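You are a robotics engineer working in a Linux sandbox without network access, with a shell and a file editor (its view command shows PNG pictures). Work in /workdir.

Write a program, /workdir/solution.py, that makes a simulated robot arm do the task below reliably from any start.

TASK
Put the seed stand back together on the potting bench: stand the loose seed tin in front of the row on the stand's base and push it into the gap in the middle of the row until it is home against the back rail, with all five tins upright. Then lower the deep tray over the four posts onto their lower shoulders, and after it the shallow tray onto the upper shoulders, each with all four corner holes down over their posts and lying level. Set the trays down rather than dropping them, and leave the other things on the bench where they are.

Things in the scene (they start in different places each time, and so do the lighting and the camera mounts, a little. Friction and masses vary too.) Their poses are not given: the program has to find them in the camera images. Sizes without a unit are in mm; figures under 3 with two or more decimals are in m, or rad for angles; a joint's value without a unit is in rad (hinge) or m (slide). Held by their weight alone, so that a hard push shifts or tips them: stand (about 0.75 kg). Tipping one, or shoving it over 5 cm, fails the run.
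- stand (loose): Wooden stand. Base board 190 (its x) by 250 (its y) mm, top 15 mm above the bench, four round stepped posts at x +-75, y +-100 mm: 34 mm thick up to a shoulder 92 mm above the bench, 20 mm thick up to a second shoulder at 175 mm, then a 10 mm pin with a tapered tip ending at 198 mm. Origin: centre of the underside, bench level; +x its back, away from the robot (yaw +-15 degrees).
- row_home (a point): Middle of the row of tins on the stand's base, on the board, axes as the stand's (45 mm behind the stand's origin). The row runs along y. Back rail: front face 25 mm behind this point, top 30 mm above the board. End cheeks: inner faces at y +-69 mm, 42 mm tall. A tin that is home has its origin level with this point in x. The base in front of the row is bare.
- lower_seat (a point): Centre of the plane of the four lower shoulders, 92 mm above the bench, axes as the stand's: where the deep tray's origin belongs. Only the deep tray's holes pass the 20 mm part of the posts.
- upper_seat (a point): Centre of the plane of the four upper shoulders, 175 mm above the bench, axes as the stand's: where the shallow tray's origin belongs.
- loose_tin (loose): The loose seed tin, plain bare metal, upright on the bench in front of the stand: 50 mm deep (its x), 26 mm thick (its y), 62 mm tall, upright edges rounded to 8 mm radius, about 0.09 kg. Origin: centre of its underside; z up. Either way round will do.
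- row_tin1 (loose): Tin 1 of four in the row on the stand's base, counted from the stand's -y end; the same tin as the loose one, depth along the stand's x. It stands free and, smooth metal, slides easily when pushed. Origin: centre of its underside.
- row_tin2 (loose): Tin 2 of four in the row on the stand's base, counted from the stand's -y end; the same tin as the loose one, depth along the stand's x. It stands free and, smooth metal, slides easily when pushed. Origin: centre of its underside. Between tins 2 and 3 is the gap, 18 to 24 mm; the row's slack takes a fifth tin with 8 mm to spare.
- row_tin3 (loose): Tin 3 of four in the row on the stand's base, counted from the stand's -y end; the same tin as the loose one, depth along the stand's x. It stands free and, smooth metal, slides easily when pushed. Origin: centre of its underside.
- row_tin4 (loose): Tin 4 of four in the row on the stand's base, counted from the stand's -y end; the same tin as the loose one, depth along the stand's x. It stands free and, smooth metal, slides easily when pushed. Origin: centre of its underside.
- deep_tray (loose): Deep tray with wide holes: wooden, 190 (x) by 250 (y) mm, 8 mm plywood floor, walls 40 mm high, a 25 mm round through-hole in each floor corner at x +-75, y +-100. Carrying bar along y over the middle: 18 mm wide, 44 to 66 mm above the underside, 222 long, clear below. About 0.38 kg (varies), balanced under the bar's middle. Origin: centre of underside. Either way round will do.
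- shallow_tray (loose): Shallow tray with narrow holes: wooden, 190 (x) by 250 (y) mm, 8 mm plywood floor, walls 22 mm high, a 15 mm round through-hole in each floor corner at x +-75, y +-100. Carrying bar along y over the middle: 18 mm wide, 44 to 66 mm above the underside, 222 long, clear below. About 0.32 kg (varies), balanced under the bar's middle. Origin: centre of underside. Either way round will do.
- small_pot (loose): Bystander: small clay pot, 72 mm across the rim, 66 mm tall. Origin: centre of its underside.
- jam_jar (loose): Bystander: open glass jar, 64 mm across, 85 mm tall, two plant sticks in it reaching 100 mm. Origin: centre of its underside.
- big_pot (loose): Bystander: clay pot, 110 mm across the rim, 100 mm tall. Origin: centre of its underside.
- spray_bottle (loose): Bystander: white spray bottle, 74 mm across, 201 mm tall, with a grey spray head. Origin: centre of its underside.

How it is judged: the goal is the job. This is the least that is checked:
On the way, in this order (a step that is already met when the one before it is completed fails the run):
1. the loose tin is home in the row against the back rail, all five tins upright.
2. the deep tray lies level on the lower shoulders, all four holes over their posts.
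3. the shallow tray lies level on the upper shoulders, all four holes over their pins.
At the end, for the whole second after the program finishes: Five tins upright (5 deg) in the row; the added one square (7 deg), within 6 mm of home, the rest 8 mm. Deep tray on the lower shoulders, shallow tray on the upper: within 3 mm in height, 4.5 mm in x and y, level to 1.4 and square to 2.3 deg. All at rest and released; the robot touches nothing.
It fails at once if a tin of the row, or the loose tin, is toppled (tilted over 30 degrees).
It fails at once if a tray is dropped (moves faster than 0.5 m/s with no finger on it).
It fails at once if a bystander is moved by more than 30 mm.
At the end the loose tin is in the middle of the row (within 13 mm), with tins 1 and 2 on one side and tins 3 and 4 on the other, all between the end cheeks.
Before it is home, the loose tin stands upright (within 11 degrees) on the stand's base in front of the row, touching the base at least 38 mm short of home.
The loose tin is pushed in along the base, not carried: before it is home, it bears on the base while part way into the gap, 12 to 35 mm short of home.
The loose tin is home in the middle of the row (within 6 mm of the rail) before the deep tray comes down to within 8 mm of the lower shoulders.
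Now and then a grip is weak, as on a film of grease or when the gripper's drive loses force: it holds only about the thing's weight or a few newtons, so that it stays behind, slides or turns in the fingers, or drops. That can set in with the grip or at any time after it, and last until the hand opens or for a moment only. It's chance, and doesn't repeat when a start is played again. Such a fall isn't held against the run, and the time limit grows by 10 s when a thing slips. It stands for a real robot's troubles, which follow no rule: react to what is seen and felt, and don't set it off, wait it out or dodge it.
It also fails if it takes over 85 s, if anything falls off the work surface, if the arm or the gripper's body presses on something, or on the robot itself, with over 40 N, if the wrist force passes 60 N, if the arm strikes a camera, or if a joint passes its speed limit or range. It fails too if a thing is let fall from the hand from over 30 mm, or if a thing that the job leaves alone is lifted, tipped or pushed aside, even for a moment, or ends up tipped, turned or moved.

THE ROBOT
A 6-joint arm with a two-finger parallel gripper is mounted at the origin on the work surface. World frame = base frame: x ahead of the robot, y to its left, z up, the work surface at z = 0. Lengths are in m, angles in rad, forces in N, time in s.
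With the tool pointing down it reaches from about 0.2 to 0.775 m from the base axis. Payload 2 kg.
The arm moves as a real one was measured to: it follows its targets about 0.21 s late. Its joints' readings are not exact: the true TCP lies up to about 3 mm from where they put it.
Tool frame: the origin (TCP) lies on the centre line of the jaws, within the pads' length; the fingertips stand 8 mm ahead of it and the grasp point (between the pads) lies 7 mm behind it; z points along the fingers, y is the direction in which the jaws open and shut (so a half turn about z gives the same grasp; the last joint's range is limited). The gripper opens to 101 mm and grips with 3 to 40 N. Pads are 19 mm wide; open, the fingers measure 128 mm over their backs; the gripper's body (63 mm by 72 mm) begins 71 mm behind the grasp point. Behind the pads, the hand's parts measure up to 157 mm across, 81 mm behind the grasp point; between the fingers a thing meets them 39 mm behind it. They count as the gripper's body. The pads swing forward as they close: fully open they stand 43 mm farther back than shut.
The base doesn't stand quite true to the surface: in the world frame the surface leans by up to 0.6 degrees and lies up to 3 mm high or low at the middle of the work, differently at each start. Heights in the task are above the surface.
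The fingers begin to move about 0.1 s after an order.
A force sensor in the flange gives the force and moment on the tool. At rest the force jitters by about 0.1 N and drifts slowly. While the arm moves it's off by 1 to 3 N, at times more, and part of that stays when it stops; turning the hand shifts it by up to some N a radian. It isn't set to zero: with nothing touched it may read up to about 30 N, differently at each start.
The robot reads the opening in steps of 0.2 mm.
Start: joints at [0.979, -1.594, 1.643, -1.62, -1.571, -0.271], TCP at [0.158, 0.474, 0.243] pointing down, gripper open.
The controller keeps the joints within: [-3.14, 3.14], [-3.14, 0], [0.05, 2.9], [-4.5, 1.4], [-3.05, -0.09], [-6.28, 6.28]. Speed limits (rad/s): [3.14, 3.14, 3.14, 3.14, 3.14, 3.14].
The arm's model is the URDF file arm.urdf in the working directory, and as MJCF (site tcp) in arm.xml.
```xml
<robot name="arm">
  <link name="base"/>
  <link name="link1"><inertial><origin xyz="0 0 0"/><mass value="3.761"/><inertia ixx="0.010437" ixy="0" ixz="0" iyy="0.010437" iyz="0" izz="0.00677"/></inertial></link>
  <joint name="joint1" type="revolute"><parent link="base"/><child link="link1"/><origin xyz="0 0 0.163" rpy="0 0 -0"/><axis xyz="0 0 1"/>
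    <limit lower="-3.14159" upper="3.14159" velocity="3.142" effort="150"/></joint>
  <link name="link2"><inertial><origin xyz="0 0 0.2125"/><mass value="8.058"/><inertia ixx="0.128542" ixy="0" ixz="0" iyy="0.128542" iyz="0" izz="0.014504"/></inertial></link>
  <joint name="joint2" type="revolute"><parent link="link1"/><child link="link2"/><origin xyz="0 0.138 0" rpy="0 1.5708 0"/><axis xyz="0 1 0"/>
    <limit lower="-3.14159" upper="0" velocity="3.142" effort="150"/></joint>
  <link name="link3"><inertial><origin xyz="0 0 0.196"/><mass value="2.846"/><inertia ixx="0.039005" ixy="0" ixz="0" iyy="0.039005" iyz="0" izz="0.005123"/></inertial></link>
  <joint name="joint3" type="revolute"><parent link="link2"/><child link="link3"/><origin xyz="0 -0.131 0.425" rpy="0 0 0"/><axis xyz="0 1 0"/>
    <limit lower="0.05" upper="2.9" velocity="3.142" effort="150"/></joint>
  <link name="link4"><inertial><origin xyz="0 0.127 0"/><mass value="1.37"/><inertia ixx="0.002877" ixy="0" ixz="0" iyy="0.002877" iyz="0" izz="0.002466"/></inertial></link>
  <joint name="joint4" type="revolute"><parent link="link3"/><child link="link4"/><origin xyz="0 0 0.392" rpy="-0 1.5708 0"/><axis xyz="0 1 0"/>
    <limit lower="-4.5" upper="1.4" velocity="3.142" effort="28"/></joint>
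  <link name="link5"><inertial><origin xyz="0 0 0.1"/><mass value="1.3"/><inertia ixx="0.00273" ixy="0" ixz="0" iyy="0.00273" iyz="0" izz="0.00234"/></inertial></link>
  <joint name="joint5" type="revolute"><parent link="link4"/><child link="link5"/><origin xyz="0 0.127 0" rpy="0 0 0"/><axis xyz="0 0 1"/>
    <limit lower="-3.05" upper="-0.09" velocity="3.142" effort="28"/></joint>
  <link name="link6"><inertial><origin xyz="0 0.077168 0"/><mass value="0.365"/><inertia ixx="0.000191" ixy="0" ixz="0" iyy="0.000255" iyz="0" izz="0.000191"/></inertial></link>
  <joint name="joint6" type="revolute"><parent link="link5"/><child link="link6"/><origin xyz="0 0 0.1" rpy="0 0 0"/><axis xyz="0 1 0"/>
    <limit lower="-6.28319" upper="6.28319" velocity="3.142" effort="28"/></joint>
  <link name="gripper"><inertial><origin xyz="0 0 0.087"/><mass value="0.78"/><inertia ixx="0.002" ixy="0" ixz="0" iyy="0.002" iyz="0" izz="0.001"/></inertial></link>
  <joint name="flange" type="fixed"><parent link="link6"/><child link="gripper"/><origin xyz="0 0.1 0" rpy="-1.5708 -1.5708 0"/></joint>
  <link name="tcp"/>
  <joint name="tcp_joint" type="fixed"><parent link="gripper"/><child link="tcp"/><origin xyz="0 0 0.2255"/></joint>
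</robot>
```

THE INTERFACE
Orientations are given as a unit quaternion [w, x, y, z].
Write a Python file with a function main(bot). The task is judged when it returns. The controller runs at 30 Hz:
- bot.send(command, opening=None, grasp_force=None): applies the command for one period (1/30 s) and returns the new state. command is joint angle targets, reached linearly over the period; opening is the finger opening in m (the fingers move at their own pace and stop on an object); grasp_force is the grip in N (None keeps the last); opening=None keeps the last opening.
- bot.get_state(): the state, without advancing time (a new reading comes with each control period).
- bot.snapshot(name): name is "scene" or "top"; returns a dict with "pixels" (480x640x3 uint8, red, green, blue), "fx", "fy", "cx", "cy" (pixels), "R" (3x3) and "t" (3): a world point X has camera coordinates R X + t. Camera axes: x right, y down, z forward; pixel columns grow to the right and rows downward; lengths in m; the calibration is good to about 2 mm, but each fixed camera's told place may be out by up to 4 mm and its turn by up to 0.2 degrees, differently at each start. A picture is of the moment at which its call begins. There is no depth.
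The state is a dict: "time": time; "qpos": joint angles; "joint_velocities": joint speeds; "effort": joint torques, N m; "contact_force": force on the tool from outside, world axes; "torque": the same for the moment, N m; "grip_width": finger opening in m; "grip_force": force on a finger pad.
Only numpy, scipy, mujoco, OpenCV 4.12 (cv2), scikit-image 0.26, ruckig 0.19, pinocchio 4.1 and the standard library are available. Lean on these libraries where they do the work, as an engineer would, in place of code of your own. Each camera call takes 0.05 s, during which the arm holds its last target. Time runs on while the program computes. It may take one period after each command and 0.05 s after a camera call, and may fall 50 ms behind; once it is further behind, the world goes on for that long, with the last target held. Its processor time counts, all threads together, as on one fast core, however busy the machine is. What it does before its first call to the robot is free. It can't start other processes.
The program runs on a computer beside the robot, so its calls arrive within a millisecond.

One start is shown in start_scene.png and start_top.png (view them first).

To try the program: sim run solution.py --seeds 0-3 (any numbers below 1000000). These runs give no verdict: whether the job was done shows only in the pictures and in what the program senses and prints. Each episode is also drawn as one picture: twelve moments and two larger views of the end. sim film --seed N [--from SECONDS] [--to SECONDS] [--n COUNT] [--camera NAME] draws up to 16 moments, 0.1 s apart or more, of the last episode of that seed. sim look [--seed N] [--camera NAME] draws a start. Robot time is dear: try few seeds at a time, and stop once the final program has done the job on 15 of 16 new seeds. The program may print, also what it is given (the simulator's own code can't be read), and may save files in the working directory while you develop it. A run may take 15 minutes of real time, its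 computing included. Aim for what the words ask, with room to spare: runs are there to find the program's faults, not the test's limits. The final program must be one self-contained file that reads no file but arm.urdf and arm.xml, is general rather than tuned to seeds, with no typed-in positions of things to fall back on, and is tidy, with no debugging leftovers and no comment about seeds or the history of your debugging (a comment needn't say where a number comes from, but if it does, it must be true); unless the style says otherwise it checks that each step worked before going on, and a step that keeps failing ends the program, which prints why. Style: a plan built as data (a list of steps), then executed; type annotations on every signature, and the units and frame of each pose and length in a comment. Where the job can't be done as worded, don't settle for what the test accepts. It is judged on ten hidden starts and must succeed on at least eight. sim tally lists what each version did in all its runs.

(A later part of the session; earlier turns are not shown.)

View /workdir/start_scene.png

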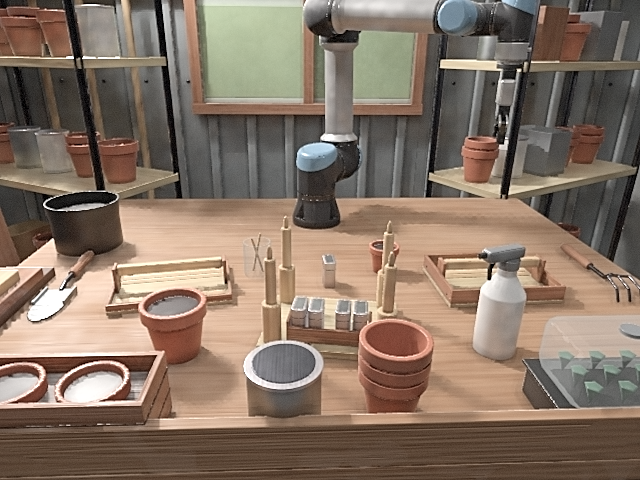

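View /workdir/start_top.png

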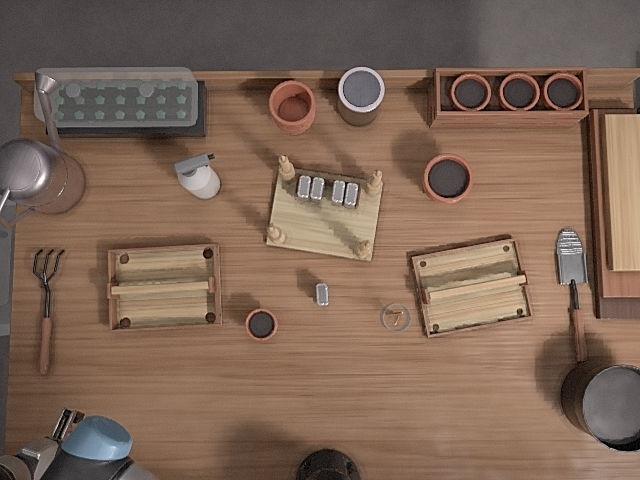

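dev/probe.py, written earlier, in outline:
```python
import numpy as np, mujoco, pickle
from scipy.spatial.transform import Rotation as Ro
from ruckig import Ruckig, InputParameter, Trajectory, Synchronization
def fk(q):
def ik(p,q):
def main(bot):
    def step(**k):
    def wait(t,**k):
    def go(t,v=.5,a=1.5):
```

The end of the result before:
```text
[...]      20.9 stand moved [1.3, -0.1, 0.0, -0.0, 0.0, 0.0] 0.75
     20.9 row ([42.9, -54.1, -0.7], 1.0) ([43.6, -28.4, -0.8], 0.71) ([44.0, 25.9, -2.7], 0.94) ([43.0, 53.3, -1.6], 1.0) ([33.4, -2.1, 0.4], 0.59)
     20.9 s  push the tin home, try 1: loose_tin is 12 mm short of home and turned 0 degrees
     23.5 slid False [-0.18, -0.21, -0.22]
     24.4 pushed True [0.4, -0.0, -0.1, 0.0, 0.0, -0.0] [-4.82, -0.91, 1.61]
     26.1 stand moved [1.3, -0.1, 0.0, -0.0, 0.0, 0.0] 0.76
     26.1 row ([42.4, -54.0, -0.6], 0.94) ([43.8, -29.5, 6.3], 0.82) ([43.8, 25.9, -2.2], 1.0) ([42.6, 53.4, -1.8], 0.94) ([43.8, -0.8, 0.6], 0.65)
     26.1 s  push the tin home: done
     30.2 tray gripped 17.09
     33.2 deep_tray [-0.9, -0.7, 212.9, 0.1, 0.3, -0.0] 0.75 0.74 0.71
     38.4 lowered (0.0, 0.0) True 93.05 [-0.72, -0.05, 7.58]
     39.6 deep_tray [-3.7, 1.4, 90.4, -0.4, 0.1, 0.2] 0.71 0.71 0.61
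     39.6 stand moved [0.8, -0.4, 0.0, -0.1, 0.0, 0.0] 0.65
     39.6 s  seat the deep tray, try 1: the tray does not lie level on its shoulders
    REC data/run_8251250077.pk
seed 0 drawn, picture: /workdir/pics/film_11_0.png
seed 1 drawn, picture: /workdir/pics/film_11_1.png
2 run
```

View /workdir/pics/film_11_0.png

```bash
cd /workdir; cat > dev/lg.py <<'E'
import sys,pickle,numpy as np; sys.path.insert(0,'dev')
import probe
log,shots=pickle.load(open('data/s%s.pk'%sys.argv[1],'rb'));a,b=map(float,sys.argv[2:4]);k=int(sys.argv[4]) if len(sys.argv)>4 else 1
np.set_printoptions(suppress=True)
for c,o,g,s in log[::k]:
    if a<=s['time']<=b: print('%.2f'%s['time'],np.round(probe.fk(s['qpos'])[0]*1e3,1),np.round(s['contact_force'],1),np.round(s['torque'],2),o,g,round(s['grip_width']*1e3,1),round(s['grip_force'],1))
E
python dev/lg.py 0 52.3 53.6; python dev/lg.py 0 31.4 32.8 2
cat > dev/sh.py <<'E'
import sys,pickle,numpy as np,cv2
ims=[]
for a in sys.argv[1:]:
    seed,t=a.split('@');log,shots=pickle.load(open('data/s%s.pk'%seed,'rb'))
    g=lambda c:min((s for s in shots if s[0]==c),key=lambda s:abs(s[1]['time']-float(t)))[2]['pixels'][...,::-1]
    ims.append(cv2.resize(np.hstack([g('top')[120:300,210:430],g('scene')[190:370,220:460]]),None,fx=3,fy=3,interpolation=cv2.INTER_CUBIC))
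cv2.imwrite('pics/z.png',np.vstack(ims))
E
python dev/sh.py 0@9.3 1@20.9 1@39.6
```

View /workdir/pics/z.png

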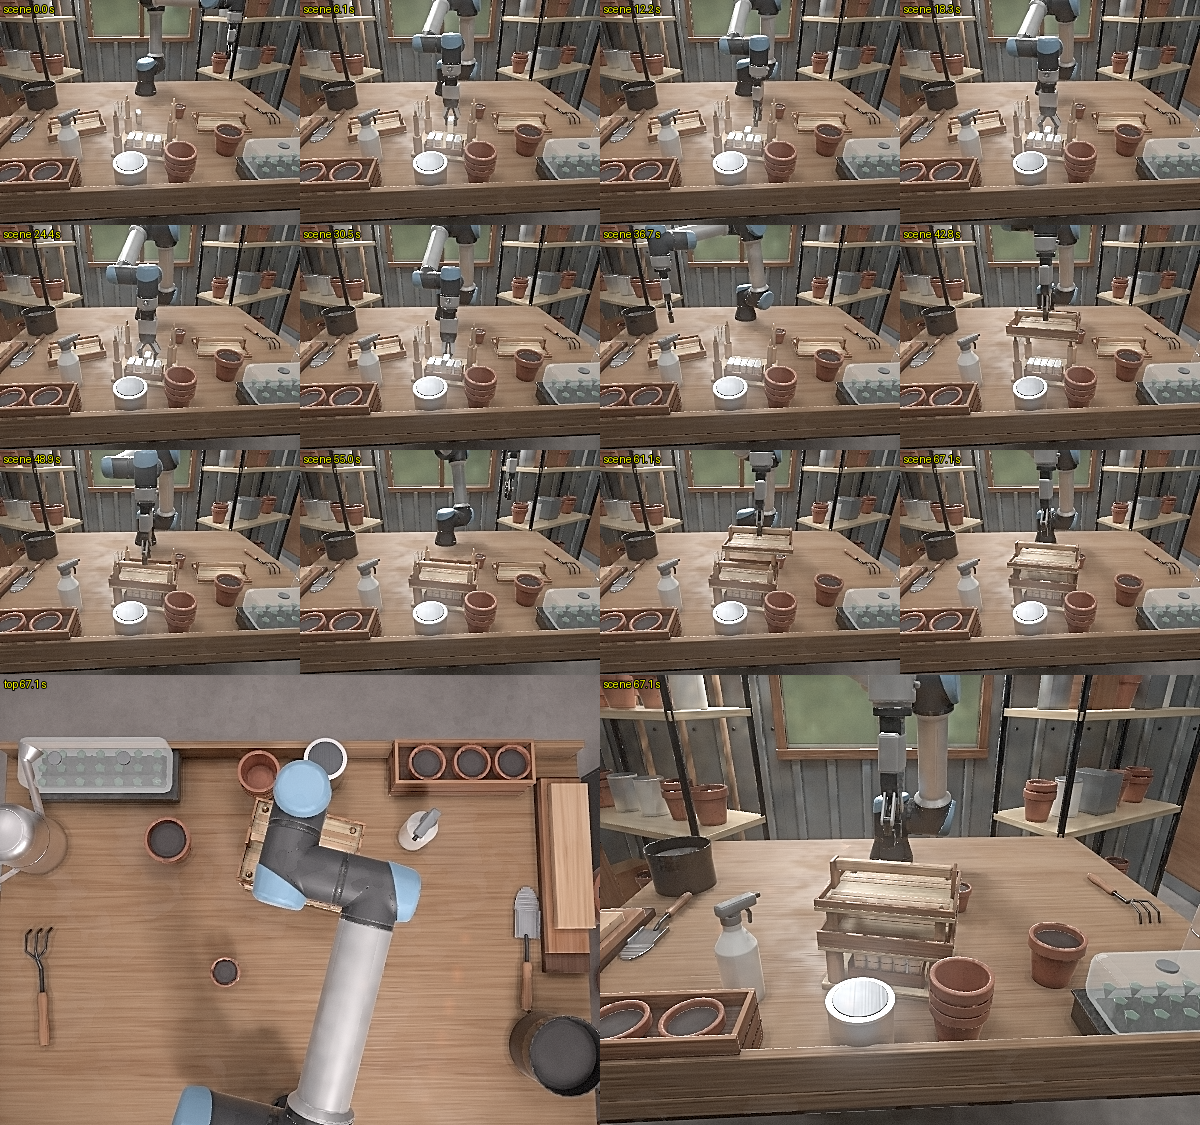

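```text
52.31 [471.  352.6  48.5] [  2.7  10.1 -17.1] [ 0.28 -0.25 -0.11] 0.05 40.0 50.0 0.0
52.34 [471.  352.6  48.6] [  2.6  10.4 -16.9] [ 0.27 -0.24 -0.1 ] 0.05 40.0 50.0 0.0
52.38 [471.1 352.7  48.8] [  2.9  10.1 -17. ] [ 0.27 -0.25 -0.09] 0.0 40.0 50.0 0.0
52.41 [471.1 352.7  48.9] [  2.6  10.2 -16.5] [ 0.27 -0.24 -0.1 ] 0.0 40.0 50.0 0.0
52.44 [471.1 352.7  49. ] [  3.   10.1 -16.7] [ 0.27 -0.24 -0.09] 0.0 40.0 50.0 0.0
52.48 [471.1 352.7  49.1] [  2.6  10.2 -16.7] [ 0.29 -0.26 -0.11] 0.0 40.0 47.0 0.0
52.51 [471.1 352.7  49.2] [  2.8   9.9 -17. ] [ 0.27 -0.26 -0.1 ] 0.0 40.0 42.9 0.0
52.54 [471.1 352.7  49.2] [  2.9  10.5 -17.1] [ 0.26 -0.25 -0.1 ] 0.0 40.0 38.6 0.0
52.58 [471.1 352.7  49.2] [  2.6  10.3 -17. ] [ 0.27 -0.25 -0.1 ] 0.0 40.0 34.4 0.0
52.61 [471.1 352.7  49.3] [  2.7  10.1 -17.1] [ 0.26 -0.24 -0.1 ] 0.0 40.0 30.1 0.0
52.64 [471.1 352.7  49.3] [  2.7   9.9 -17. ] [ 0.28 -0.24 -0.1 ] 0.0 40.0 26.0 0.0
52.67 [471.1 352.7  49.3] [  3.   10.  -17.4] [ 0.27 -0.25 -0.09] 0.0 40.0 21.7 0.0
52.71 [471.1 352.7  49.3] [-5.1  9.9 -2.9] [ 0.15  1.47 -0.19] 0.0 40.0 17.8 11.8
52.74 [471.2 352.8  49.6] [  1.6  10.1 -14.9] [ 0.25  0.15 -0.14] 0.0 40.0 17.1 36.5
52.77 [471.2 352.8  49.5] [  1.9  10.1 -14.5] [ 0.23  0.03 -0.15] 0.0 40.0 17.1 36.4
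52.81 [471.2 352.8  49.5] [  1.7  10.1 -14.4] [ 0.23  0.03 -0.13] 0.0 40.0 17.1 36.4
52.84 [471.2 352.8  49.5] [  1.7  10.3 -14.4] [ 0.23  0.01 -0.13] 0.0 40.0 17.1 36.4
52.88 [471.2 352.8  49.5] [  1.7  10.3 -14.6] [ 0.23  0.   -0.14] 0.0 40.0 17.1 36.4
52.91 [471.2 352.8  49.5] [  1.9  10.  -15. ] [ 0.26 -0.06 -0.18] 0.0 40.0 17.1 36.4
52.94 [471.2 352.7  49.5] [  3.1  10.4 -18.2] [ 0.41 -0.45 -0.15] 0.0 40.0 17.4 24.2
52.98 [471.1 352.7  49.6] [  2.8  10.1 -19. ] [ 0.31 -0.39 -0.13] 0.0 40.0 17.4 21.6
53.01 [471.  352.6  50. ] [  3.1  10.6 -19.3] [ 0.31 -0.49 -0.13] 0.0 40.0 17.4 20.8
53.04 [471.  352.5  51. ] [  3.2  10.1 -19.8] [ 0.27 -0.52 -0.12] 0.0 40.0 17.4 19.9
53.08 [470.9 352.5  52.9] [  2.6  10.5 -19. ] [ 0.27 -0.54 -0.12] 0.0 40.0 17.4 18.5
53.11 [470.9 352.4  55.8] [  2.6  10.4 -18.6] [ 0.28 -0.53 -0.12] 0.0 40.0 17.4 16.5
53.14 [470.9 352.4  59.6] [  4.   11.2 -18.2] [ 0.26 -0.52 -0.12] 0.0 40.0 17.3 18.0
53.17 [470.9 352.3  64.5] [  4.1  10.  -18.2] [ 0.24 -0.52 -0.11] 0.0 40.0 17.1 18.0
53.21 [470.8 352.3  70.5] [  4.4   9.7 -18.8] [ 0.26 -0.5  -0.12] 0.0 40.0 16.9 18.0
53.24 [470.8 352.3  77.5] [  3.8   9.5 -20.1] [ 0.27 -0.5  -0.14] 0.0 40.0 16.6 17.7
53.27 [470.8 352.3  85.6] [  1.8   8.8 -17.2] [ 0.3  -0.24 -0.1 ] 0.0 40.0 11.2 0.0
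53.31 [470.8 352.3  94.7] [  1.9  10.5 -17.7] [ 0.27 -0.23 -0.1 ] 0.05 40.0 4.3 0.0
53.34 [471.  352.3 104.1] [  1.7  11.2 -14. ] [ 0.23 -0.17 -0.1 ] 0.05 40.0 0.4 0.0
53.38 [471.7 352.6 110.7] [  2.5  11.4 -13.2] [ 0.35 -0.31 -0.1 ] 0.05 40.0 0.0 0.0
53.41 [471.8 352.7 113.5] [  2.3  10.7 -14.3] [ 0.3  -0.26 -0.12] 0.05 40.0 3.0 0.0
53.44 [471.6 352.5 114.2] [  2.4  10.6 -16. ] [ 0.3  -0.22 -0.1 ] 0.05 40.0 7.1 0.0
53.48 [471.4 352.4 114. ] [  1.9  10.7 -15.9] [ 0.27 -0.21 -0.1 ] 0.05 40.0 11.4 0.0
53.51 [471.2 352.4 113.7] [  2.7  10.3 -16.7] [ 0.26 -0.23 -0.1 ] 0.05 40.0 15.7 0.0
53.54 [471.1 352.3 113.3] [  2.8  10.2 -16.9] [ 0.26 -0.23 -0.1 ] 0.05 40.0 19.9 0.0
53.58 [471.1 352.3 112.9] [  2.6  10.5 -16.8] [ 0.29 -0.24 -0.09] 0.05 40.0 24.0 0.0
31.41 [647.  -23.   41.3] [ 13.8  -1.2 -14.9] [-0.1 -0.  -0.1] 0.0 20.0 -0.0 0.0
31.48 [646.9 -23.   41.3] [ 13.9  -1.3 -15.1] [-0.1   0.01 -0.12] 0.0 20.0 -0.0 0.0
31.54 [647.1 -23.1  41.3] [ 13.3  -1.1 -14.7] [-0.06  0.15 -0.1 ] 0.0 20.0 -0.0 0.2
31.61 [647.7 -23.2  41.3] [ 13.3  -1.  -14.8] [-0.09  0.15 -0.12] 0.0 20.0 -0.0 0.2
31.68 [648.4 -23.4  41.3] [ 13.4  -1.2 -15. ] [-0.08  0.12 -0.13] 0.0 20.0 -0.0 0.2
31.74 [649.3 -23.6  41.3] [ 13.2  -0.9 -14.7] [-0.08  0.11 -0.13] 0.0 20.0 -0.0 0.2
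31.81 [650.1 -23.8  41.3] [ 13.1  -1.  -14.3] [-0.05  0.13 -0.12] 0.0 20.0 -0.0 0.2
31.88 [650.9 -24.   41.3] [ 13.3  -1.1 -14.6] [-0.07  0.14 -0.11] 0.0 20.0 -0.0 0.2
31.94 [651.7 -24.2  41.3] [ 13.4  -1.2 -15. ] [-0.06  0.11 -0.13] 0.0 20.0 -0.0 0.2
32.01 [652.5 -24.4  41.3] [ 13.   -0.9 -14.5] [-0.05  0.1  -0.11] 0.0 20.0 -0.0 0.2
32.08 [653.3 -24.6  41.3] [ 13.5  -1.  -14.4] [-0.06  0.09 -0.11] 0.0 20.0 -0.0 0.2
32.14 [654.1 -24.8  41.3] [ 13.   -1.3 -14.4] [-0.06  0.11 -0.11] 0.0 20.0 -0.0 0.2
32.21 [654.9 -25.   41.3] [ 12.7  -1.1 -14.3] [ 0.    0.31 -0.11] 0.0 20.0 -0.0 0.6
32.27 [655.4 -25.1  41.2] [  8.8  -0.3 -13. ] [ 0.2   1.32 -0.1 ] 0.0 20.0 0.0 2.3
32.34 [656.2 -25.3  41.2] [  9.8  -0.4 -13.1] [ 0.2   1.14 -0.09] 0.0 20.0 0.0 2.1
32.41 [656.  -25.3  41.2] [ 13.2  -0.4 -14.4] [-0.02  0.11 -0.11] 0.0 20.0 0.0 0.3
32.48 [654.3 -24.9  41.3] [ 14.2  -1.2 -14.2] [-0.12 -0.07 -0.13] 0.0 20.0 -0.0 0.0
32.54 [650.9 -24.   41.3] [ 14.1  -1.6 -14.4] [-0.13 -0.05 -0.1 ] 0.0 20.0 -0.0 0.0
32.61 [646.9 -23.   41.3] [ 13.6  -2.2 -14.5] [-0.12  0.05 -0.12] 0.0 20.0 -0.0 0.0
32.67 [644.2 -22.3  41.3] [ 13.7  -1.7 -14.6] [-0.1   0.06 -0.13] 0.0 20.0 -0.0 0.0
32.74 [643.4 -22.1  41.4] [ 14.1  -0.8 -14.5] [-0.08  0.02 -0.12] 0.0 20.0 -0.0 0.0
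```

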